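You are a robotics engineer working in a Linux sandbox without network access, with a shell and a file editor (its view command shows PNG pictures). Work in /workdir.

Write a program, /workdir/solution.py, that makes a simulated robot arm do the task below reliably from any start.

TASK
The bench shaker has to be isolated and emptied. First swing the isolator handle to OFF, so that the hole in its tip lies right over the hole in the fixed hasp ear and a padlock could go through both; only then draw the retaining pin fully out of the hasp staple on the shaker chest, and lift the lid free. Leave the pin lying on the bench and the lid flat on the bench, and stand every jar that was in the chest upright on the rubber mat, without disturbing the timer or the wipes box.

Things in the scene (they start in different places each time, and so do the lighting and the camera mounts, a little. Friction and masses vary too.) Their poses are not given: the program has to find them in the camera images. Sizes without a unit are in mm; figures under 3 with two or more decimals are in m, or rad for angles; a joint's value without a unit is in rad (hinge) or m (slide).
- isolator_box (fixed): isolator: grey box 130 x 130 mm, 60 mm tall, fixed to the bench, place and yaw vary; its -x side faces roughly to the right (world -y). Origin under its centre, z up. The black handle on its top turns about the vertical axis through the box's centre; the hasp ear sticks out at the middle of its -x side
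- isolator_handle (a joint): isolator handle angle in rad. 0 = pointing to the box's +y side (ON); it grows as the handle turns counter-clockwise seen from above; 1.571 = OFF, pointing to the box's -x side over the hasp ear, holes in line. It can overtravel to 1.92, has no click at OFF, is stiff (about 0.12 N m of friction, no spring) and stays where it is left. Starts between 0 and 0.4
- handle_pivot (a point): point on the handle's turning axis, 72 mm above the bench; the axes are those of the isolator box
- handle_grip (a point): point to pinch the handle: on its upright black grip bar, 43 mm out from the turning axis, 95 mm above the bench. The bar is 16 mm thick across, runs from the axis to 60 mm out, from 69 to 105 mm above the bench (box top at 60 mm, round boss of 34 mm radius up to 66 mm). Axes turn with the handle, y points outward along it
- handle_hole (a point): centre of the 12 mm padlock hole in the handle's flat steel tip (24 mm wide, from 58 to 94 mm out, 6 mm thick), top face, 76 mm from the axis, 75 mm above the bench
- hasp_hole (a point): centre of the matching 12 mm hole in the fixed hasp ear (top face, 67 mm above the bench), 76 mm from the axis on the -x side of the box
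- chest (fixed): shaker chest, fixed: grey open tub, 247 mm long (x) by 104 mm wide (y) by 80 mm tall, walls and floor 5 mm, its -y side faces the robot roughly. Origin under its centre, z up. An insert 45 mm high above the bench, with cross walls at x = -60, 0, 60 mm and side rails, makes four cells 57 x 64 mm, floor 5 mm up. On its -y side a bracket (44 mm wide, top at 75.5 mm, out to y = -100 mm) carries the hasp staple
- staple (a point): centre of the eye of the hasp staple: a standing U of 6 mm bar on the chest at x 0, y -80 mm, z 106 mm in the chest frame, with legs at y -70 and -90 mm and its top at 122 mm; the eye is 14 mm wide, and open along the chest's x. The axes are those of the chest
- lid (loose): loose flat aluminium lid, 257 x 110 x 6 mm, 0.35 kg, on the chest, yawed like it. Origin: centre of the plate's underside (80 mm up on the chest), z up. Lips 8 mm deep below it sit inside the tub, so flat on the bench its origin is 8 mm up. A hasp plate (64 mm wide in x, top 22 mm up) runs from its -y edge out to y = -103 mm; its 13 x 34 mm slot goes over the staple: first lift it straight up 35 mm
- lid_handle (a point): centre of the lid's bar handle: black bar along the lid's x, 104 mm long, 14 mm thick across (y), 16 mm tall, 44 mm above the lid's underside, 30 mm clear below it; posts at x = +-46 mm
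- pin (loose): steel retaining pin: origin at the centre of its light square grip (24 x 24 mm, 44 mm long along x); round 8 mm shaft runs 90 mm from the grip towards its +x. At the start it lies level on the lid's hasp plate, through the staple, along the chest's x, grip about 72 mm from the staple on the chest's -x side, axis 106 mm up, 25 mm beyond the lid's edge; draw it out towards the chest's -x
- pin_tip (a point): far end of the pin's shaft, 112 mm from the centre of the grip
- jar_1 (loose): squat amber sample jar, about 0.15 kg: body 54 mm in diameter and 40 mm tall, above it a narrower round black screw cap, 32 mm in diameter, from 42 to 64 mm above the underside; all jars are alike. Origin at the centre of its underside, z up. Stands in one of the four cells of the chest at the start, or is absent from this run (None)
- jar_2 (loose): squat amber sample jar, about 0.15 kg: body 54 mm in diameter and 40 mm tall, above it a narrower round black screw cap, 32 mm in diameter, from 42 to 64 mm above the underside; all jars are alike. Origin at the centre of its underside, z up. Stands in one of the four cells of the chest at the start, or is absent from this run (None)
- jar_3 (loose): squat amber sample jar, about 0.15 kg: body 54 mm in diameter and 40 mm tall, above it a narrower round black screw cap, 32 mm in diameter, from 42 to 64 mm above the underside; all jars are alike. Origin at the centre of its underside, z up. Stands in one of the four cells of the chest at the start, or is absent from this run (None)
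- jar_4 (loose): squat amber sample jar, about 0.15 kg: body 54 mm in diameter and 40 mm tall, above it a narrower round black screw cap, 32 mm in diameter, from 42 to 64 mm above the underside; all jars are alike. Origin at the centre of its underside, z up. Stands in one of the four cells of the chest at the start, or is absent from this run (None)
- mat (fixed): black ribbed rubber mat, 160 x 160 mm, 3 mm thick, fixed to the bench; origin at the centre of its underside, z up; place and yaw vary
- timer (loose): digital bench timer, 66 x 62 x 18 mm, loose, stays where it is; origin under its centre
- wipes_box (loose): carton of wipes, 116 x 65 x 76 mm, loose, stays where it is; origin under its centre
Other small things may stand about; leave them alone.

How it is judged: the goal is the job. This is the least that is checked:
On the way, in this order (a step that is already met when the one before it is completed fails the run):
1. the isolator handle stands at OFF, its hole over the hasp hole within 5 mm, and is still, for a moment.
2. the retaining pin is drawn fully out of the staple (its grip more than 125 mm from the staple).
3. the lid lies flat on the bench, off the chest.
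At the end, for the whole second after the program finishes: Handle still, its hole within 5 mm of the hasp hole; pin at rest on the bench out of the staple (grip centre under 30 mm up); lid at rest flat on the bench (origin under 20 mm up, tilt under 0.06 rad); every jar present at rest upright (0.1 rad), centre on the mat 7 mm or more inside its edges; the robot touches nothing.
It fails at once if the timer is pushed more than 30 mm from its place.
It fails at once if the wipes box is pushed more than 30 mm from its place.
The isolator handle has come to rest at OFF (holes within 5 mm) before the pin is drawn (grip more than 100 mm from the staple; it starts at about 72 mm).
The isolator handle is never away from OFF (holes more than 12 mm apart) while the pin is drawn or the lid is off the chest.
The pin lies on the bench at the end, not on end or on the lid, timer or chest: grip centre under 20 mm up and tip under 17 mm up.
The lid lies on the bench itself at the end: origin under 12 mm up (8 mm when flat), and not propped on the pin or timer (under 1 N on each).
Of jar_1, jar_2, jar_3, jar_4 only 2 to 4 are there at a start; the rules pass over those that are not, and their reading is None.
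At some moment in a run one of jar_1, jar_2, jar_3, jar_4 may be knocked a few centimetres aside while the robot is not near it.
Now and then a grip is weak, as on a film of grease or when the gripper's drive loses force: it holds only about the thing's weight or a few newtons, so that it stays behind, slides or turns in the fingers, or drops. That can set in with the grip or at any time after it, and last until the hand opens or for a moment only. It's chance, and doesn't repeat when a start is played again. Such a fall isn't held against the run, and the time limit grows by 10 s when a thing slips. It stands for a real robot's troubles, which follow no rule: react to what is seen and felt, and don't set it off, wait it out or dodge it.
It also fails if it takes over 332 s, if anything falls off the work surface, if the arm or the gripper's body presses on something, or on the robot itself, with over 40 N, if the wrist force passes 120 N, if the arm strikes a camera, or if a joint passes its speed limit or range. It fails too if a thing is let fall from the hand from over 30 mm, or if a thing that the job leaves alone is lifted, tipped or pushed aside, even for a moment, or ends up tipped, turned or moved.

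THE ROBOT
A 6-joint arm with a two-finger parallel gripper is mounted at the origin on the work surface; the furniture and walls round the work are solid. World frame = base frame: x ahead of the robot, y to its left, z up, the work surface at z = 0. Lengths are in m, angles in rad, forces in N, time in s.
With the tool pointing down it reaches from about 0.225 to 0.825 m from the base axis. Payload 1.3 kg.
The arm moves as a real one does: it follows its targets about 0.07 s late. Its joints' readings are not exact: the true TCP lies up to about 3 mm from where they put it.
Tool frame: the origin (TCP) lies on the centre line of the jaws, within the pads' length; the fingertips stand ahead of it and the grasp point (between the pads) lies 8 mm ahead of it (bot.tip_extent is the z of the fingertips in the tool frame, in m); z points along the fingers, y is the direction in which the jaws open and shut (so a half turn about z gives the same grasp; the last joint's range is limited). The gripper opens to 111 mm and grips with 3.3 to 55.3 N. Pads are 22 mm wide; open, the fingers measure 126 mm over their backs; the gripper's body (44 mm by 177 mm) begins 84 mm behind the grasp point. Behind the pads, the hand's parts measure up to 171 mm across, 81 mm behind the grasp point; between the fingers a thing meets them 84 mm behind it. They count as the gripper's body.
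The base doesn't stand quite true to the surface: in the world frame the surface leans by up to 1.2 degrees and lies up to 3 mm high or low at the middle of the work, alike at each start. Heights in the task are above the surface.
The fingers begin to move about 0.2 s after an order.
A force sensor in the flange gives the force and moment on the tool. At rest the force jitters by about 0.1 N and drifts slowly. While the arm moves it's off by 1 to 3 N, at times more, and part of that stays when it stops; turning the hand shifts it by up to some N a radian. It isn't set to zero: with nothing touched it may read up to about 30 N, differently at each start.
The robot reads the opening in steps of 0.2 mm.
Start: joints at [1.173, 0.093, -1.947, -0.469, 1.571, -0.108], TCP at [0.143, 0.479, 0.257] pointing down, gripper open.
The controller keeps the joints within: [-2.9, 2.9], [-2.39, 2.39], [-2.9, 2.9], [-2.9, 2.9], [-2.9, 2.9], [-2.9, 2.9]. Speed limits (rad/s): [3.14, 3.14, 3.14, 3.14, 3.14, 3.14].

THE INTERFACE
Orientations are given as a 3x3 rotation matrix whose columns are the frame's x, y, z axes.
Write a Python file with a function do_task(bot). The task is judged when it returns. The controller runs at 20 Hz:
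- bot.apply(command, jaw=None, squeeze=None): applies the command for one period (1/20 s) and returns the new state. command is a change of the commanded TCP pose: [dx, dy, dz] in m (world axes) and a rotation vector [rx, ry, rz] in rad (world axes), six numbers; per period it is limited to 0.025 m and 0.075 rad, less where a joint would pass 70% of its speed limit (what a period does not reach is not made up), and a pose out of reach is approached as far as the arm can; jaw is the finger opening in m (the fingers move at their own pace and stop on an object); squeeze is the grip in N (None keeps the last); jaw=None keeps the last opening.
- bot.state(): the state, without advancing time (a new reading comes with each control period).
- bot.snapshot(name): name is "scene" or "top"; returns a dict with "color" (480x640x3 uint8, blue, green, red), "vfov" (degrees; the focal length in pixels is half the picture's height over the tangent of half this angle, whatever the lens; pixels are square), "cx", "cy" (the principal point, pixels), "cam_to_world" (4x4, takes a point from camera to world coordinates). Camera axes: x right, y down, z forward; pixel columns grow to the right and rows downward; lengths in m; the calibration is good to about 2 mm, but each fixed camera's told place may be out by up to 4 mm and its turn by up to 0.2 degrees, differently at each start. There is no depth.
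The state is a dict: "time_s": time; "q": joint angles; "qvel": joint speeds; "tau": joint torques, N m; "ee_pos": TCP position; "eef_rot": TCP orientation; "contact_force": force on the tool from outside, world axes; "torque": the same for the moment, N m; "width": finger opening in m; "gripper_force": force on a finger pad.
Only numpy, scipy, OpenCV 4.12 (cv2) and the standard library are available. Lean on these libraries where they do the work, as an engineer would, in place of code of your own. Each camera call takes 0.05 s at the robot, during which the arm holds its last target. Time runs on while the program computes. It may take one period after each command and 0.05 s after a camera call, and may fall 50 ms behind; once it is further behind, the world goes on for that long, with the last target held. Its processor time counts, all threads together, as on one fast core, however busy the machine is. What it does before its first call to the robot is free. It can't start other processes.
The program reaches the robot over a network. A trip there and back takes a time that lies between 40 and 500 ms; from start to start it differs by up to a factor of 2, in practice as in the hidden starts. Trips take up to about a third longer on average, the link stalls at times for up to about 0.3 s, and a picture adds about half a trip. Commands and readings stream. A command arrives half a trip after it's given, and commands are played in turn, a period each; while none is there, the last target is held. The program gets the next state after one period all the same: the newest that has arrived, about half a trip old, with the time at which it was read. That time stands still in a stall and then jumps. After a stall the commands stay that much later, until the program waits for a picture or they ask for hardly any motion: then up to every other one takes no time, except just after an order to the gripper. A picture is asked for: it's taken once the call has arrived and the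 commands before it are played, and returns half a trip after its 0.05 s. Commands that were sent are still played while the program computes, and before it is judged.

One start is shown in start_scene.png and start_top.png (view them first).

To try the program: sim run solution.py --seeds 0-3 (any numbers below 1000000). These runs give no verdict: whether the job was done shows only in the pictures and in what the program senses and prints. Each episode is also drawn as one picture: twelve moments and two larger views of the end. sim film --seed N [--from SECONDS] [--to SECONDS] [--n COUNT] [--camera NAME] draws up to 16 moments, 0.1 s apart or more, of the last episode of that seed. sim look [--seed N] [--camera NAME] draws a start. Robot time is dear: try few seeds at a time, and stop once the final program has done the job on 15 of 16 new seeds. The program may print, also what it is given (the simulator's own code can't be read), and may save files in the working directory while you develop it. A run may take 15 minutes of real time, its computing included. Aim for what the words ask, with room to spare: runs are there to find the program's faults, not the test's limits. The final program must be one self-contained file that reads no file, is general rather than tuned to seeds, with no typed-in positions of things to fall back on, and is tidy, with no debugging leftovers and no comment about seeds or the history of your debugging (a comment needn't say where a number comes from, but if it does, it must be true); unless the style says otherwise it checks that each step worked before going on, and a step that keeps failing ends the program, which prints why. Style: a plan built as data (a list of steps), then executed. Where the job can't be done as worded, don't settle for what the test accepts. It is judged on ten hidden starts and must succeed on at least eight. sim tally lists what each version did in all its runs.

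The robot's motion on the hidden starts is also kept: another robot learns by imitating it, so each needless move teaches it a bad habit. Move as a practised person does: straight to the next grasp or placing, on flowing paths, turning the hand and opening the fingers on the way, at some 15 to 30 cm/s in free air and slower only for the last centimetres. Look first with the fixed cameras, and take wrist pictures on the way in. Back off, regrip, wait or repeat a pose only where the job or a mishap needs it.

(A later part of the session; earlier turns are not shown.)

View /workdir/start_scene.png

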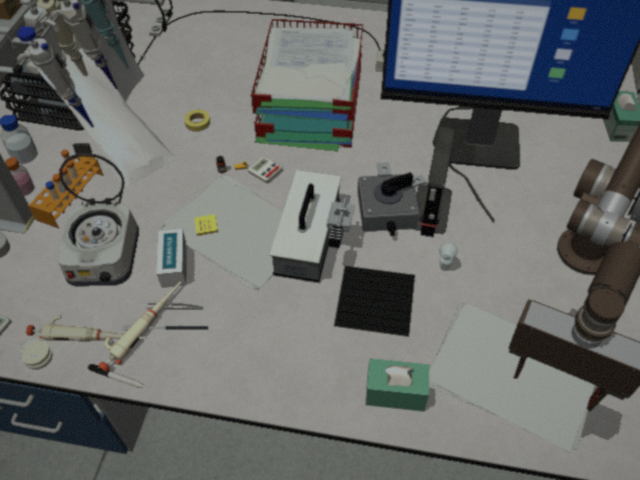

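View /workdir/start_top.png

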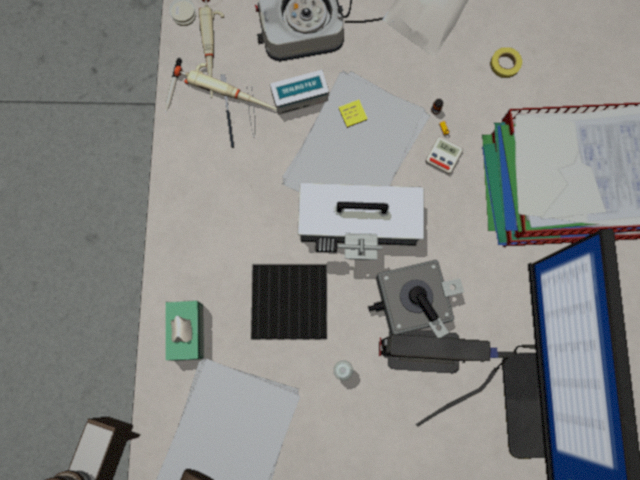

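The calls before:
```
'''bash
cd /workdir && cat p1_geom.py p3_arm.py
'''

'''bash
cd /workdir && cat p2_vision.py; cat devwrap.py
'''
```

```text
"""Isolate the bench shaker, open its chest and stand the jars on the mat.

The things are found by fitting simple solid models to the pictures of the two fixed cameras.
The job is the list PLAN at the end of this file. Each step is checked by the fingers while it
runs and by a picture taken during the next grip. After a mishap the arm withdraws, looks at
everything again and goes on with the first step that is not done.
"""
from collections import Counter, namedtuple
from functools import cached_property
from itertools import product

import cv2
import numpy as np
from scipy.optimize import least_squares, linear_sum_assignment
from scipy.spatial.transform import Rotation

cv2.setNumThreads(1)

# ---------------------------------------------------------------- frames
# All planning is done in the bench frame, whose z = 0 is the leaning work surface.
BENCH_PLANE = (0.0071, 0.0171, -0.0076)     # world z = a x + b y + c, found by touch
UP = np.array([0.0, 0.0, 1.0])


def frame(x=0.0, y=0.0, z=0.0, yaw=0.0):
    c, s = np.cos(yaw), np.sin(yaw)
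    return np.array([[c, -s, 0, x], [s, c, 0, y], [0, 0, 1, z], [0, 0, 0, 1.0]])


def turn(rotvec):
    T = np.eye(4)
    T[:3, :3] = cv2.Rodrigues(np.array(rotvec, float))[0]
    return T


def carry(T, points):
    return np.asarray(points, float) @ T[:3, :3].T + T[:3, 3]


def pose_of(x, y, z, yaw, pitch=0.0, roll=0.0):
    return frame(x, y, z, yaw) @ turn([0, pitch, 0]) @ turn([roll, 0, 0])


def shifted(pose, by):
    return frame(*by) @ pose


def at_height(pose, z):
    return shifted(pose, (z - pose[2, 3]) * UP)


def heading(pose):
    return np.arctan2(pose[1, 0], pose[0, 0])


def tilt(pose):
    return np.arccos(np.clip(pose[2, 2], -1, 1))


def lean_towards(axis):
    """Rotation vector of the shortest turn from straight up to this unit vector."""
    return np.cross(UP, axis) / np.sinc(np.arccos(np.clip(axis[2], -1, 1)) / np.pi)


def within(pose, points):
    """Coordinates of bench points in the frame `pose`."""
    return carry(np.linalg.inv(pose), points)


def apart(a, b):
    """Horizontal distance between two poses."""
    return np.linalg.norm(a[:2, 3] - b[:2, 3])


def wrap(angle, period=2 * np.pi):
    return (angle + period / 2) % period - period / 2


BENCH_TO_WORLD = frame(z=BENCH_PLANE[2]) @ turn([BENCH_PLANE[1], -BENCH_PLANE[0], 0])
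WORLD_TO_BENCH = np.linalg.inv(BENCH_TO_WORLD)


class StepFailed(Exception):
    """A step did not have its intended effect."""


class Slipped(StepFailed):
    """The thing left the fingers while they were at `pose`."""

    def __init__(self, pose):
        super().__init__("it slipped out of the fingers")
        self.pose = pose


# ---------------------------------------------------------------- shapes of the things
# A thing is a list of prisms in its own frame, lowest first, each with a rough grey level (0 to 1).
# Sizes are in mm; parts with rounded edges are drawn a little lower, as their outlines look.
Solid = namedtuple("Solid", "bottom top shade")
BLACK, DARK, GREY, BENCH, STEEL, LIGHT = 0.08, 0.27, 0.43, 0.65, 0.68, 0.78


def prism(outline, z0, z1, shade):
    ends = [np.c_[outline, np.full(len(outline), z)] / 1000 for z in (z0, z1)]
    return Solid(*ends, shade)


def box(x0, x1, y0, y1, z0, z1, shade):
    return prism([(x0, y0), (x1, y0), (x1, y1), (x0, y1)], z0, z1, shade)


def disc(x, y, radius, z0, z1, shade):
    a = np.linspace(0, 2 * np.pi, 20, endpoint=False)
    return prism(np.c_[x + radius * np.cos(a), y + radius * np.sin(a)], z0, z1, shade)


MAT = [box(-80, 80, -80, 80, 0, 3, BLACK)]
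ISOLATOR = [box(-65, 65, -65, 65, 0, 56.5, GREY),
            *[disc(x, y, 3.6, 61, 61, LIGHT) for x, y in product((-51, 51), repeat=2)],
            disc(0, 0, 34, 60, 65, DARK), box(-96, -58, -16, 16, 67, 67, STEEL)]
HANDLE = [box(-12, 12, 58, 94, 75, 75, STEEL), disc(0, 0, 18, 69, 96, BLACK),
          box(-8, 8, 0, 59.5, 70, 102, BLACK)]
CHEST = [box(-123.5, 123.5, -52, 52, 0, 80, DARK)]
LID = [box(-128.5, 128.5, -55, 55, 1, 5.5, LIGHT), box(-32, 32, -103, -51, 22, 22, STEEL),
       disc(-46, 0, 6, 8, 38, BLACK), disc(46, 0, 6, 8, 38, BLACK),
       box(-51, 51, -6.7, 6.7, 40, 48.5, BLACK)]
PIN = [box(22, 112, -4, 4, 1, 1, LIGHT), box(-22, 22, -12, 12, -10.5, 10.5, BLACK)]
JAR = [disc(0, 0, 26, 0, 7, GREY), disc(0, 0, 27, 7, 28, 1.0), disc(0, 0, 26, 28, 39, GREY),
       disc(0, 0, 16, 42, 64, BLACK)]                   # base, label, shoulder, cap
JAR_AMBER = [part._replace(shade=amber) for part, amber in zip(JAR, (1.0, BLACK, 1.0, BLACK))]

# Further parts that only matter as obstacles.
CHEST_FITTINGS = ([box(x - 2.5, x + 2.5, -52, 52, 0, 80, DARK) for x in (-121, 121)]
                  + [box(-123.5, 123.5, y - 2.5, y + 2.5, 0, 80, DARK) for y in (-49.5, 49.5)]
                  + [box(-123.5, 123.5, -52, 52, 0, 45, GREY), box(-22, 22, -100, -52, 0, 76, STEEL),
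                     box(-3, 3, -93, -67, 76, 122, STEEL)])
CABLE_GLAND = [box(65, 100, -9, 9, 0, 40, BLACK)]


def placed(shape, T):
    return [Solid(carry(T, s.bottom), carry(T, s.top), s.shade) for s in shape]


# ---------------------------------------------------------------- motion
PERIOD = 0.05
GRASP_AHEAD = 0.008                          # grasp point ahead of the TCP
FREE, NEAR, TOUCH = 0.28, 0.12, 0.05         # speeds in m/s: in free air, close to things, at contact
ACCELERATION = 0.7
TURN_LENGTH = 0.22                           # one radian counts as this much travel
FORCE_LIMIT = 25.0                           # N; a larger rise in force means that the hand has run into something


def hand(point, yaw):
    """Grasp pose with the fingers down and the pads' width along the direction yaw."""
    return frame(*point, yaw) @ np.diag([1.0, -1.0, -1.0, 1.0])


def bearing(pose):
    return np.arctan2(pose[1, 3], pose[0, 3])


def hand_angles(pose):
    """Yaw of a hand pose, counted the way that the last joint can turn, and its lean as a rotation vector."""
    lean = lean_towards(-pose[:3, 2])
    yaw = heading(turn(-lean) @ pose)
    return bearing(pose) + wrap(yaw - bearing(pose)), lean


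def wrist_underside(pose):
    """Points along the underside of the wrist's joint at the end of the forearm."""
    fingers = pose[:3, 2]
    outward, leftward = frame(yaw=bearing(pose))[:3, :2].T
    link = outward - (outward @ fingers) * fingers
    joint = pose[:3, 3] - 0.213 * fingers - 0.158 * link / np.linalg.norm(link)
    return np.array([joint + a * outward + b * leftward - 0.045 * UP
                     for a, b in product((-0.04, 0, 0.04), np.linspace(-0.12, 0.04, 9))])


START = WORLD_TO_BENCH @ hand([0.143, 0.479, 0.258 - GRASP_AHEAD], 1.281)   # the arm's first target

# A waypoint: the speed on the way to it, and how far before it the corner may be cut.
Via = namedtuple("Via", "pose speed blend", defaults=(FREE, 0.05))


def trajectory(start, vias):
    """Poses, one per period, on a path from rest to rest with rounded corners."""
    def vector(T):
        yaw, lean = hand_angles(T)
        return np.r_[T[:3, 3], TURN_LENGTH * yaw, TURN_LENGTH * lean]

    knots, kept = [vector(start)], []
    for via in vias:
        if np.linalg.norm(vector(via.pose) - knots[-1]) > 2e-4:
            knots.append(vector(via.pose))
            kept.append(via)
    if not kept:
        return []
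    legs = np.diff(knots, axis=0)
    lengths = np.linalg.norm(legs, axis=1)
    wish = np.array([0.0] + [via.blend for via in kept[:-1]] + [0.0])
    room = np.minimum(1, 0.98 * lengths / np.maximum(wish[:-1] + wish[1:], 1e-9))
    points, limits = [knots[0][None]], [[0.0]]

    def shares(length):
        return np.linspace(0, 1, int(length / 0.002) + 3)[1:, None]

    for i, via in enumerate(kept):
        here = points[-1][-1]
        enter = knots[i + 1] - legs[i] / lengths[i] * wish[i + 1] * room[i]
        u = shares(np.linalg.norm(enter - here))
        points.append(here + u * (enter - here))
        limits.append(np.full(len(u), via.speed))
        if wish[i + 1] > 0:
            leave = knots[i + 1] + legs[i + 1] / lengths[i + 1] * wish[i + 1] * room[i + 1]
            u = shares(2 * wish[i + 1])
            points.append((1 - u) ** 2 * enter + 2 * u * (1 - u) * knots[i + 1] + u ** 2 * leave)
            limits.append(np.full(len(u), max(via.speed, kept[i + 1].speed)))
    points, speed = np.vstack(points), np.concatenate(limits)
    steps = np.diff(points, axis=0)
    ds = np.linalg.norm(steps, axis=1) + 1e-9
    bend = np.linalg.norm(np.diff(steps / ds[:, None], axis=0), axis=1) / (0.5 * (ds[1:] + ds[:-1]))
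    speed[1:-1] = np.minimum(speed[1:-1], np.sqrt(1.5 * ACCELERATION / (bend + 1e-9)))
    speed[-1] = 0
    gained = 2 * ACCELERATION * np.r_[0, np.cumsum(ds)]
    speed = np.sqrt(np.maximum(0, np.minimum(
        gained + np.minimum.accumulate(speed ** 2 - gained),
        np.minimum.accumulate((speed ** 2 + gained)[::-1])[::-1] - gained)))
    times = np.r_[0, np.cumsum(2 * ds / (speed[1:] + speed[:-1]))]
    ticks = PERIOD * np.arange(0, np.ceil(times[-1] / PERIOD) + 1)
    samples = sum(weight * np.array([np.interp(ticks + lead * PERIOD, times, p) for p in points.T]).T
                  for lead, weight in ((0, 0.25), (0.5, 0.5), (1, 0.25)))
    samples[:, 3:] /= TURN_LENGTH
    return [frame(*s[:3]) @ turn(s[4:]) @ hand(np.zeros(3), s[3]) for s in samples]


class Arm:
    """Streams poses of the grasp point, given in the bench frame as the cameras see it."""

    def __init__(self, bot):
        self.bot = bot
        self.state = bot.state()
        self.offset = np.zeros(3)            # from where the cameras see a thing to where the arm feels it
        self.pose = self.previous = START
        self.sent = self.tcp_target(START)
        self.jaw = self.squeeze = None
        self.held = None                     # width of the thing between the fingers

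    def tcp_target(self, pose):
        return BENCH_TO_WORLD @ shifted(pose, self.offset) @ frame(z=-GRASP_AHEAD)

    @property
    def felt(self):
        """The grasp pose that the joints last reported."""
        tcp = frame(*self.state["ee_pos"])
        tcp[:3, :3] = self.state["eef_rot"]
        return WORLD_TO_BENCH @ tcp @ frame(z=GRASP_AHEAD)

    def step(self, pose):
        target = self.tcp_target(pose)
        spin = Rotation.from_matrix(target[:3, :3] @ self.sent[:3, :3].T).as_rotvec()
        self.state = self.bot.apply(np.r_[target[:3, 3] - self.sent[:3, 3], spin],
                                    jaw=self.jaw, squeeze=self.squeeze)
        self.previous, self.pose, self.sent = self.pose, pose, target

    def hold(self, seconds, each=None):
        for _ in range(round(seconds / PERIOD)):
            self.step(self.pose)
            if each:
                each()

    def move(self, vias, each=None, until=None, limit=FORCE_LIMIT, dwell=0.0):
        """Follow the waypoints, calling each() every period. Returns False if until() stopped it.

        A lost grip or a collision stops the arm and fails the step.
        """
        free_force = self.state["contact_force"]
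        for pose in trajectory(self.pose, vias) + [vias[-1].pose] * round(dwell / PERIOD):
            self.step(pose)
            if each:
                each()
            if self.held and self.state["width"] < self.held - 0.005:
                slip = Slipped(shifted(self.felt, -self.offset))
                self.brake()
                raise slip
            if np.linalg.norm(self.state["contact_force"] - free_force) > limit:
                self.step(self.previous)
                self.move([Via(shifted(self.felt, -self.offset))], limit=np.inf)
                raise StepFailed("the hand ran into something")
            if until and until():
                self.brake()
                return False
        return True

    def brake(self):
        pace = self.pose[:3, 3] - self.previous[:3, 3]
        pace[2] = max(pace[2], 0)
        for share in (0.75, 0.5, 0.25):
            self.step(shifted(self.pose, share * pace))

    def close(self, squeeze):
        self.jaw, self.squeeze = 0.0, squeeze
        self.hold(PERIOD)

    def confirm_grip(self, width):
        """Wait until the fingers have stopped, and check that they hold something of this width."""
        history = []
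        for _ in range(30):
            self.step(self.pose)
            history.append(self.state["width"])
            pressing = self.state["gripper_force"] > 0.7 * self.squeeze
            still = len(history) > 5 and np.ptp(history[-6:]) < 0.0005
            if abs(history[-1] - width) < 0.004 and (pressing or still):
                self.held = width
                return
            if history[-1] < width - 0.005:
                break
        raise StepFailed(f"the fingers closed to {1000 * history[-1]:.0f} mm, not {1000 * width:.0f} mm")

    def open(self, opening):
        self.jaw, self.held = opening, None
        self.hold(PERIOD)

    def release(self, opening):
        """Order the fingers open, after checking that they still hold the thing."""
        self.hold(0.1)
        if abs(self.state["width"] - self.held) > 0.005:
            raise StepFailed("it was not in the fingers at the end of the move")
        self.open(opening)
```

```text

# ---------------------------------------------------------------- vision
class View:
    """One picture and its camera, in the bench frame."""

    def __init__(self, shot, correction=np.zeros(6)):
        self.color = shot["color"]
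        self.grey = cv2.cvtColor(self.color, cv2.COLOR_BGR2GRAY).astype(np.float32)
        self.focal = self.grey.shape[0] / 2 / np.tan(np.radians(shot["vfov"]) / 2)
        self.centre = np.array([shot["cx"], shot["cy"]]) - 0.5
        self.told = WORLD_TO_BENCH @ shot["cam_to_world"]
        self.correct(correction)

    @cached_property
    def amber(self):
        """How amber each pixel is, with the bench taken for neutral."""
        blue, _, red = cv2.split(cv2.GaussianBlur(self.color.astype(np.float32), (0, 0), 0.6))
        red *= np.median(blue[::8, ::8] / (red[::8, ::8] + 1))
        return np.clip(((red - blue) / (red + blue + 20) - 0.15) / 0.3, 0, 1)

    def correct(self, correction):
        """Shift and turn the camera from its told place."""
        self.pose = self.told @ turn(correction[3:])
        self.pose[:3, 3] += correction[:3]

    def project(self, points):
        p = (points - self.pose[:3, 3]) @ self.pose[:3, :3]
        return self.centre + self.focal * p[..., :2] / p[..., 2:]

    def locate(self, pixel, z):
        """The point at height z that is seen at this pixel."""
        ray = self.pose[:3, :3] @ np.r_[(np.asarray(pixel) - self.centre) / self.focal, 1]
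        return self.pose[:3, 3] + ray * (z - self.pose[2, 3]) / ray[2]

    def sample(self, pixels, image=None):
        uv = np.asarray(pixels, np.float32)
        return cv2.remap(self.grey if image is None else image, uv[..., 0], uv[..., 1],
                         cv2.INTER_LINEAR, borderMode=cv2.BORDER_REPLICATE)


def faces(view, solids):
    """Outlines to paint, far to near: (solid's index, vertex indices, pixels, shade)."""
    axis = solids[0].top[0] - solids[0].bottom[0]
    from_above = axis @ (view.pose[:3, 3] - solids[0].top[0]) >= 0
    out = []
    for i, s in list(enumerate(solids))[::1 if from_above else -1]:
        uv = view.project(np.vstack([s.bottom, s.top])).astype(np.float32)
        whole = cv2.convexHull(uv, returnPoints=False).ravel()
        out.append((i, whole, uv[whole], s.shade if s.shade == BLACK else 0.65 * s.shade))
        if s.shade != BLACK:
            n = len(s.top)
            first = n if from_above else 0
            end = first + cv2.convexHull(uv[first:first + n], returnPoints=False).ravel()
            out.append((i, end, uv[end], s.shade))
    return out


def paint(outlines, margin, zoom, ground=BENCH):
    """Image of face numbers (0: ground) at `zoom` times the resolution, its corner, the shades."""
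    uv = np.vstack([f[2] for f in outlines])
    corner = np.floor(uv.min(0)) - margin
    size = (np.ceil(uv.max(0)) + margin + 1 - corner).astype(int)
    labels = np.zeros(size[::-1] * zoom, np.uint8)
    for k, f in enumerate(outlines):
        fine = (f[2] - corner + 0.5) * zoom - 0.5
        cv2.fillConvexPoly(labels, np.round(fine * 16).astype(np.int32), k + 1, shift=4)
    return labels, corner, np.array([ground] + [f[3] for f in outlines], np.float32)


def match(view, solids, anchor, reach, shrink=1, ground=BENCH, image=None):
    """Slide a drawing of the solids over the picture, up to `reach` metres from where they are.

    Returns the best correlation and where the point `anchor` then lies.
    """
    image = view.grey if image is None else image
    labels, corner, shades = paint(faces(view, solids), 4, 3, ground)
    size = (labels.shape[1] // 3, labels.shape[0] // 3)
    drawing = cv2.resize(shades[labels], size, interpolation=cv2.INTER_AREA)
    drawing = cv2.GaussianBlur(drawing, (0, 0), 0.8)
    mask = cv2.dilate((labels[1::3, 1::3] > 0).astype(np.float32), np.ones((7, 7)))
    slack = reach * view.focal / np.linalg.norm(view.pose[:3, 3] - anchor)
    limit = np.array(image.shape[::-1])
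    lo = np.clip(corner - slack, 0, limit - size).astype(int)
    hi = np.clip(corner + size + slack + 1, size, limit).astype(int)
    images = [image[lo[1]:hi[1], lo[0]:hi[0]], drawing, mask]
    if shrink > 1:
        images = [cv2.resize(m, None, fx=1 / shrink, fy=1 / shrink, interpolation=cv2.INTER_AREA)
                  for m in images]
    scores = cv2.matchTemplate(*images[:2], cv2.TM_CCOEFF_NORMED, mask=images[2])
    _, score, _, at = cv2.minMaxLoc(np.where(abs(scores) <= 1, scores, 0))
    return score, view.locate(view.project(anchor) + lo + shrink * np.array(at) - corner, anchor[2])


def best_of(finds):
    """The (score, result) pair with the highest score."""
    return max(finds, key=lambda found: found[0])


def search(view, build, near, reach, options, z, shrink=1):
    """Best (score, [x, y, *option]) for the solids build(x, y, *option) around `near`."""
    found = []
    for option in options:
        score, at = match(view, build(near[0], near[1], *option), np.r_[near[:2], z], reach, shrink)
        found.append((score, np.r_[at[:2], option]))
    return best_of(found)


def find_edges(view, solids, reach):
    """Look for the solids' visible edges within `reach` pixels of where they are expected.

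    Returns for each edge point its two vertices, its share between them, its normal in the
    picture, the distance of the edge seen along that normal, and a weight.
    """
    outlines = faces(view, solids)
    labels, corner, shades = paint(outlines, 6, 4)
    first = np.cumsum([0] + [2 * len(s.top) for s in solids])
    rows = []
    for k, (i, index, uv, _) in enumerate(outlines):
        side = np.roll(uv, -1, 0) - uv
        length = np.linalg.norm(side, axis=1) + 1e-9
        along = np.arange(1.0, length.sum(), 2.0)
        j = np.searchsorted(np.cumsum(length), along).clip(max=len(uv) - 1)
        share = (along - (np.cumsum(length) - length)[j]) / length[j]
        normal = np.c_[side[j, 1], -side[j, 0]] / length[j, None]
        rows.append(np.c_[first[i] + index[j], first[i] + np.roll(index, -1)[j], share, normal,
                          uv[j] + share[:, None] * side[j], np.full(len(j), k + 1)])
    rows = np.vstack(rows)

    def across(rows, offsets):
        return rows[:, None, 5:7] + np.asarray(offsets)[:, None] * rows[:, None, 3:5]

    fine = ((across(rows, [-1.8, -0.6, 0.6, 1.8]) - corner + 0.5) * 4).astype(int)
    label = labels[fine[..., 1], fine[..., 0]]
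    shade = shades[label]
    contrast = shade[:, 2] - shade[:, 1]
    clean = ((label[:, 1] == rows[:, 7]) & (label[:, 2] < label[:, 1])
             & (shade[:, 0] == shade[:, 1]) & (shade[:, 2] == shade[:, 3]) & (abs(contrast) > 0.1))
    rows, contrast, outside = rows[clean], contrast[clean], label[clean, 2]
    if not len(rows):
        return np.zeros((0, 7))
    offsets = np.arange(-reach - 1, reach + 1.01, 0.5)
    profile = view.sample(across(rows, offsets))
    slope = profile[:, 2:] - profile[:, :-2]
    offsets = offsets[1:-1]
    either = (outside == 0) & (abs(contrast) < 0.3)        # a shadow can reverse a weak contrast
    slope = np.where(either[:, None], abs(slope), slope * np.sign(contrast)[:, None])
    peaks = (slope[:, 1:-1] >= slope[:, :-2]) & (slope[:, 1:-1] > slope[:, 2:])
    merit = peaks * slope[:, 1:-1] * np.exp(-0.5 * (offsets[1:-1] / reach) ** 2)
    best = merit.argmax(1) + 1
    before, peak, after = (slope[np.arange(len(rows)), best + d] for d in (-1, 0, 1))
    offset = offsets[best] + 0.25 * (before - after) / np.minimum(before - 2 * peak + after, -1e-3)
    seen = (rows[:, 5:7] * rows[:, 3:5]).sum(1) + offset
    return np.c_[rows[:, :5], seen, np.minimum(peak / 25, 1)][merit.max(1) > 5]


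def fit(views, build, guess, spread, reaches=(3, 2, 1.5)):
    """Refine the parameters of the solids build(parameters) until their edges fit the pictures."""
    guess = values = np.array(guess, float)
    for reach in reaches:
        solids = build(values)
        edges = [find_edges(view, solids, reach) for view in views]

        def misfit(values):
            vertices = np.vstack([end for s in build(values) for end in s[:2]])
            parts = []
            for view, e in zip(views, edges):
                a, b = vertices[e[:, 0].astype(int)], vertices[e[:, 1].astype(int)]
                uv = view.project(a + e[:, 2:3] * (b - a))
                parts.append(((uv * e[:, 3:5]).sum(1) - e[:, 5]) * e[:, 6])
            return np.concatenate(parts)

        base = misfit(values)
        nudges = np.diag(0.01 * np.asarray(spread))
        gain = np.array([misfit(values + d) - base for d in nudges]).T / 0.01
        start = (values - guess) / spread

        def loss(z):
            """Cauchy loss on the edges, squares on the prior."""
            rho = np.array([np.log1p(z), 1 / (1 + z), -1 / (1 + z) ** 2])
            rho[:, len(base):] = z[len(base):], np.ones(len(start)), np.zeros(len(start))
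            return rho

        system = np.vstack([gain, np.eye(len(start))])
        step = least_squares(lambda d: np.r_[base, start] + system @ d, np.zeros(len(start)),
                             lambda d: system.copy(), loss=loss, f_scale=0.2 * reach, max_nfev=12).x
        values = values + step * spread
    build(values)
    return values


LID_SEAT, PIN_SEAT = 0.080, np.array([-0.072, -0.080, 0.106])
WORK_CENTRE, WORK_REACH = np.array([0.53, 0.08]), 0.22     # the part of the bench that is searched


def mat_solids(x, y, yaw):
    return placed(MAT, frame(x, y, 0, yaw))


def isolator_solids(x, y, yaw, angle):
    return placed(ISOLATOR, frame(x, y, 0, yaw)) + placed(HANDLE, frame(x, y, 0, yaw + angle))


def closed_chest_solids(x, y, yaw, pin_x=PIN_SEAT[0]):
    T = frame(x, y, 0, yaw)
    return (placed(CHEST, T) + placed(LID, T @ frame(z=LID_SEAT))
            + placed(PIN, T @ frame(pin_x, *PIN_SEAT[1:])))


def find_fixture(view, name, build, spans, z):
    """Coarse pose of a fixture whose angles lie within the given (middle, half range) spans."""
    rough = product(*[mid + half * np.array([-0.67, 0, 0.67]) for mid, half in spans])
    _, pose = search(view, build, WORK_CENTRE, WORK_REACH, rough, z, shrink=3)
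    fine = product(*[np.linspace(mid - half, mid + half, 7) for mid, half in spans])
    score, pose = search(view, build, pose, 0.02, fine, z)
    if score < 0.5:
        raise StepFailed(f"the {name} is not in the picture")
    return pose


def survey(views):
    """Fit mat, isolator, closed chest and both cameras' errors to the first two pictures."""
    top = views[0]
    guess = np.r_[find_fixture(top, "mat", mat_solids, [(0, 0.6)], 0.0),
                  find_fixture(top, "isolator", isolator_solids, [(np.pi / 2, 0.36), (0.2, 0.2)], 0.07),
                  find_fixture(top, "chest", closed_chest_solids, [(-np.pi / 2, 0.3)], 0.1),
                  PIN_SEAT[0], np.zeros(12)]
    spread = np.r_[0.02, 0.02, 0.2, 0.02, 0.02, 0.2, 0.2, 0.02, 0.02, 0.2, 0.003,
                   ([0.002] * 3 + [0.0015] * 3) * 2]

    def build(v):
        for view, correction in zip(views, v[11:].reshape(2, 6)):
            view.correct(correction)
        return mat_solids(*v[:3]) + isolator_solids(*v[3:7]) + closed_chest_solids(*v[7:11])

    return fit(views, build, guess, spread, reaches=(5, 3, 2, 1.5, 1.5))


def see_shape(shape, z, grounds):
    """A function that scores a pose of this shape in a view; z is the height of its middle."""
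    def see(view, pose, reach, shrink=1):
        anchor = carry(pose, [0, 0, z])
        score, at = best_of(match(view, placed(shape, pose), anchor, reach, shrink, ground) for ground in grounds)
        return score, shifted(pose, at - anchor)
    return see


see_lid = see_shape(LID, 0.044, [BENCH])
see_jar_shading = see_shape(JAR, 0.03, [BENCH, BLACK])


def see_pin(view, pose, reach):
    """Score a pose of the pin by the four light ribs on its black grip; blind to end for end."""
    step = 0.001 if reach < 0.05 else 0.0015

    def grid(half_length, half_width):
        return np.meshgrid(*(step * np.arange(-round(h / step), round(h / step) + 1)
                             for h in (half_length, half_width)))

    def fine_detail(image):
        image = image.astype(np.float32)
        return image - cv2.GaussianBlur(image, (0, 1), 0.003 / step, borderType=cv2.BORDER_REPLICATE)

    x, _ = grid(0.018, 0.008)
    drawing = fine_detail(sum(np.exp(-0.5 * ((x - rib) / 0.0021) ** 2) for rib in 0.0041 * np.array([-3, -1, 1, 3])))
    x, y = grid(0.018 + reach, 0.008 + reach)
    patch = view.sample(view.project(carry(pose, np.dstack([x, y, np.full_like(x, 0.011)]))))
    detail = fine_detail(patch)
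    depth = cv2.matchTemplate(detail, drawing, cv2.TM_CCORR) / (drawing ** 2).sum()
    level = cv2.matchTemplate(patch, np.ones_like(drawing), cv2.TM_CCORR) / drawing.size
    scores = (cv2.matchTemplate(detail, drawing, cv2.TM_CCOEFF_NORMED).clip(0)
              * np.clip(depth / 20, 0, 1) * (level < 0.75 * np.median(view.grey[::8, ::8])))
    _, score, _, at = cv2.minMaxLoc(scores)
    return score, pose @ frame(*(step * (np.array(at) - np.array(scores.shape[::-1]) // 2)))


def shaft_evidence(view, background, pose):
    """How clearly a line that is not in the background runs where the pin's shaft would be."""
    x, y = np.meshgrid(np.arange(0.035, 0.108, 0.003), np.arange(-0.008, 0.0081, 0.002))
    pixels = view.project(carry(pose, np.dstack([x, y, 0 * x])))
    now, before = (view.sample(pixels, v.color).astype(float) for v in (view, background))
    profiles = [np.median(p - p.mean(0), axis=1) for p in (now, now - before)]
    ridge = min(np.linalg.norm(p[3:-3, None] - p[[0, -1]], axis=2).min(1).mean() for p in profiles)
    return ridge * np.linalg.norm(pixels[0, -1] - pixels[0, 0]) ** 2


def see_jar_amber(view, pose, reach):
    anchor = carry(pose, [0, 0, 0.03])
    score, at = match(view, placed(JAR_AMBER, pose), anchor, reach, 1, BLACK, view.amber)
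    return score, shifted(pose, at - anchor)


def see_jar(view, pose, reach):
    score, pose = see_jar_amber(view, pose, reach)
    return 0.6 * score + 0.4 * see_jar_shading(view, pose, 0.002)[0], pose


def rate(views, see, pose, reach=0.006):
    """Centre a pose in the top picture and score it in both."""
    score, pose = see(views[0], pose, reach)
    return (score + see(views[1], pose, 0.004)[0]) / 2, pose


def settle(views, see, pose, middle, spins):
    """Climb from a pose found in the top picture to the one that fits both pictures best.

    The thing is moved along the top camera's ray through its point `middle`, and turned about
    that point by the (axis in its frame, largest angle) pairs in `spins`.
    """
    top = views[0]

    def lifted(pose, z):
        point = carry(pose, middle)
        return shifted(pose, top.locate(top.project(point), max(z, 0.01)) - point)

    def best(poses):
        return best_of(rate(views, see, pose) for pose in poses)

    score, pose = best(lifted(pose, z) for z in np.arange(0.01, 0.16, 0.01))
    for scale in (1, 0.5, 0.25, 0.12):
        for axis, span in spins:
            score, pose = best(pose @ frame(*middle) @ turn(np.multiply(axis, a)) @ frame(*-middle)
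                               for a in scale * span * np.array([0, -0.5, 0.5, -1, 1]))
        score, pose = best(lifted(pose, carry(pose, middle)[2] + dz)
                           for dz in scale * np.array([0, -0.012, 0.012, -0.024, 0.024]))
    return score, pose


def best_settled(views, see, rough, middle, spins):
    """Settle the two best of the rough (score, pose) finds and keep the better."""
    leaders = sorted(rough, key=lambda found: -found[0])[:2]
    return best_of(settle(views, see, pose, middle, spins) for _, pose in leaders)


def refine(views, shape, pose, spread):
    """Edge fit of a loose thing; `spread` is the doubt in its x, y, z, yaw, pitch and roll."""
    return pose @ pose_of(*fit(views, lambda v: placed(shape, pose @ pose_of(*v)), np.zeros(6), spread))


def amber_spots(view, background, solids):
    """Middles of the large patches of amber that neither `background` nor the solids account for."""
    known = (background.amber > 0.3).astype(np.uint8)
    for solid in solids:
        outline = cv2.convexHull(np.round(view.project(np.vstack(solid[:2]))).astype(np.int32))
        cv2.fillConvexPoly(known, outline, 1)
    known = cv2.dilate(known, np.ones((5, 5)))
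    density = cv2.GaussianBlur(view.amber * (1 - known), (0, 0), 7.5)
    peaks = (density == cv2.dilate(density, np.ones((15, 15)))) & (density > 0.08)
    return [view.locate((u, v), 0.035) for v, u in np.argwhere(peaks)]


class FreeSpace:
    """Map of the bare bench: the largest patch without edges in the first top picture."""
    CELL, CORNER, SIZE = 0.002, np.array([0.1, -0.35]), (400, 470)

    def __init__(self, view):
        self.points = np.dstack([*(np.indices(self.SIZE) * self.CELL + self.CORNER[:, None, None]),
                                 np.zeros(self.SIZE)])
        image = view.sample(view.project(self.points), view.color).astype(np.float32) / 255
        lab = cv2.GaussianBlur(cv2.cvtColor(image, cv2.COLOR_BGR2Lab), (0, 0), 1.5)
        slope = np.sqrt((cv2.Sobel(lab, -1, 1, 0) ** 2 + cv2.Sobel(lab, -1, 0, 1) ** 2).sum(2)) / 8
        self.bare = self.largest_patch(slope > 0.5)
        self.flat = self.largest_patch(slope > 2.0)          # takes in sheets of paper too

    @staticmethod
    def largest_patch(edges):
        _, labels, stats, _ = cv2.connectedComponentsWithStats(edges.astype(np.uint8))
        smooth = (labels == 0) | (stats[labels, cv2.CC_STAT_AREA] < 40)
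        _, labels, stats, _ = cv2.connectedComponentsWithStats(smooth.astype(np.uint8), connectivity=4)
        return labels == 1 + stats[1:, cv2.CC_STAT_AREA].argmax()

    def cover(self, pose, rectangles):
        """Mask of the rectangles (x0, x1, y0, y1), given in the frame `pose`."""
        mask = np.zeros(self.SIZE, np.uint8)
        for x0, x1, y0, y1 in rectangles:
            corners = carry(pose, [(x0, y0, 0), (x1, y0, 0), (x1, y1, 0), (x0, y1, 0)])
            cv2.fillConvexPoly(mask, self.cells(corners)[:, ::-1].copy(), 1)
        return mask > 0

    def heights(self, solids):
        """Map of the height of the highest solid over each place."""
        heights = np.zeros(self.SIZE, np.float32)
        for vertices in sorted((np.vstack(s[:2]) for s in solids), key=lambda v: v[:, 2].max()):
            outline = cv2.convexHull(self.cells(vertices)[:, ::-1].copy())
            cv2.fillConvexPoly(heights, outline, float(vertices[:, 2].max()))
        return heights

    def cells(self, points):
        cells = np.round((points[:, :2] - self.CORNER) / self.CELL)
        return np.clip(cells, 0, np.array(self.SIZE) - 1).astype(np.int32)

    def overlap(self, pose, rectangles, other_pose, other_rectangles):
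        return (self.cover(pose, rectangles) & self.cover(other_pose, other_rectangles)).any()

    def spot(self, needs, near, yaws, margin, leaning=False):
        """A pose close to `near`, if possible with this margin round it.

        `needs` pairs each mask with the rectangles that must lie in it. With `leaning`, the
        arm must be able to lean the hand over the pose's -x side. Returns None if there is no such pose.
        """
        points = self.points[::2, ::2]
        radius = np.linalg.norm(points, axis=2)
        travel = np.linalg.norm(points[..., :2] - near[:2, 3], axis=2)
        travel[(radius < 0.28) | (radius > 0.79)] = np.inf
        rooms = [cv2.distanceTransform(np.pad(mask, 1).astype(np.uint8), cv2.DIST_L2, 3)[1:-1:2, 1:-1:2]
                 .clip(0, margin / self.CELL).astype(np.uint8) for mask, _ in needs]
        found = []
        for yaw in yaws:
            middle = frame(*(self.CORNER + 120 * self.CELL), 0, yaw)
            kernels = [self.cover(middle, rectangles)[:241:2, :241:2].astype(np.uint8) for _, rectangles in needs]
            room = self.CELL * np.min([cv2.erode(r, k) for r, k in zip(rooms, kernels)], axis=0)
            if leaning:
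                outward = -points @ middle[:3, 0] / radius
                room[(outward < -0.15) | (radius + 0.08 * outward > 0.7)] = 0
            cost = np.where(room > 0, travel - 12 * room + 0.1 * abs(wrap(yaw - heading(near))), np.inf)
            at = np.unravel_index(cost.argmin(), cost.shape)
            found.append((cost[at], frame(*points[at], yaw)))
        cost, pose = min(found, key=lambda f: f[0])
        return pose if np.isfinite(cost) else None

import pickle as _pk, time as _t
_real=do_task
class _Bot:
    def __init__(s,b): s.b=b;s.log=[];s.pics=[];s.tip_extent=b.tip_extent;s.tag=''
    def mark(s,t): s.tag+=t
    def state(s): return s.b.state()
    def apply(s,c,jaw=None,squeeze=None):
        if jaw==0.0 and not getattr(s,'closed',False): s.n=getattr(s,'n',0)+1;s.k=None
        s.closed=jaw==0.0
        if s.closed:
            if s.k is None and s.log and s.log[-1][3]['gripper_force']>5: s.k=0;s.w=s.log[-1][3]['width']
            elif s.k is not None: s.k+=1
            for n,d in FAULT:
                if n==s.n and s.k is not None and d<=s.k*0.05<d+0.15: jaw=s.w+0.006;s.tag+='FAULT'
        r=s.b.apply(c,jaw=jaw,squeeze=squeeze);s.log.append((np.array(c),jaw,squeeze,r,s.tag));s.tag='';return r
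    def snapshot(s,n):
        r=s.b.snapshot(n);s.pics.append((n,len(s.log),r));s.tag+='[%s]'%n;return r
def do_task(bot):
    b=_Bot(bot)
    try: _real(b)
    finally:
        name='data/r_%d.pkl'%(_t.time()*1e6);_pk.dump((b.log,b.pics),open(name,'wb'));print(name)

np.set_printoptions(precision=3,suppress=True,linewidth=200)
def _p(T): return '(%.3f %.3f %.3f y%.2f t%.2f)'%(*T[:3,3],heading(T),tilt(T))
def _wrap(f):
    def g(cell):
        cell.bot.mark(f.__name__+' ');t=cell.arm.state['time_s']
        try: return f(cell)
        finally: print('  %.1f-%.1f'%(t,cell.arm.state['time_s']),f.__name__,'off',(cell.arm.offset*1000).round(1)[:2])
    return g
PLAN[:]=[s._replace(run=_wrap(s.run)) for s in PLAN]
_mh=Cell.measure_handle
def _mh2(s,v): _mh(s,v);print('  handle %+.3f'%(s.handle-OFF),len(v))
Cell.measure_handle=_mh2
_in=Cell.inspect
def _in2(s):
    _in(s);print('  t=%.1f'%s.arm.state['time_s'],'pin',_p(s.pin),'d%.3f'%apart(s.pin,s.pin_place),'lid',_p(s.lid),'d%.3f'%apart(s.lid,s.lid_place),'jars',[tuple((within(s.mat,j[:3,3])*1000).round().astype(int).tolist())+(round(float(tilt(j)),2),) for j in s.jars])
Cell.inspect=_in2
_fj=Cell.find_jar
def _fj2(s,v,p):
    r=_fj(s,v,p);print('   jar %.2f'%r[0],_p(r[1]));return r
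Cell.find_jar=_fj2
```

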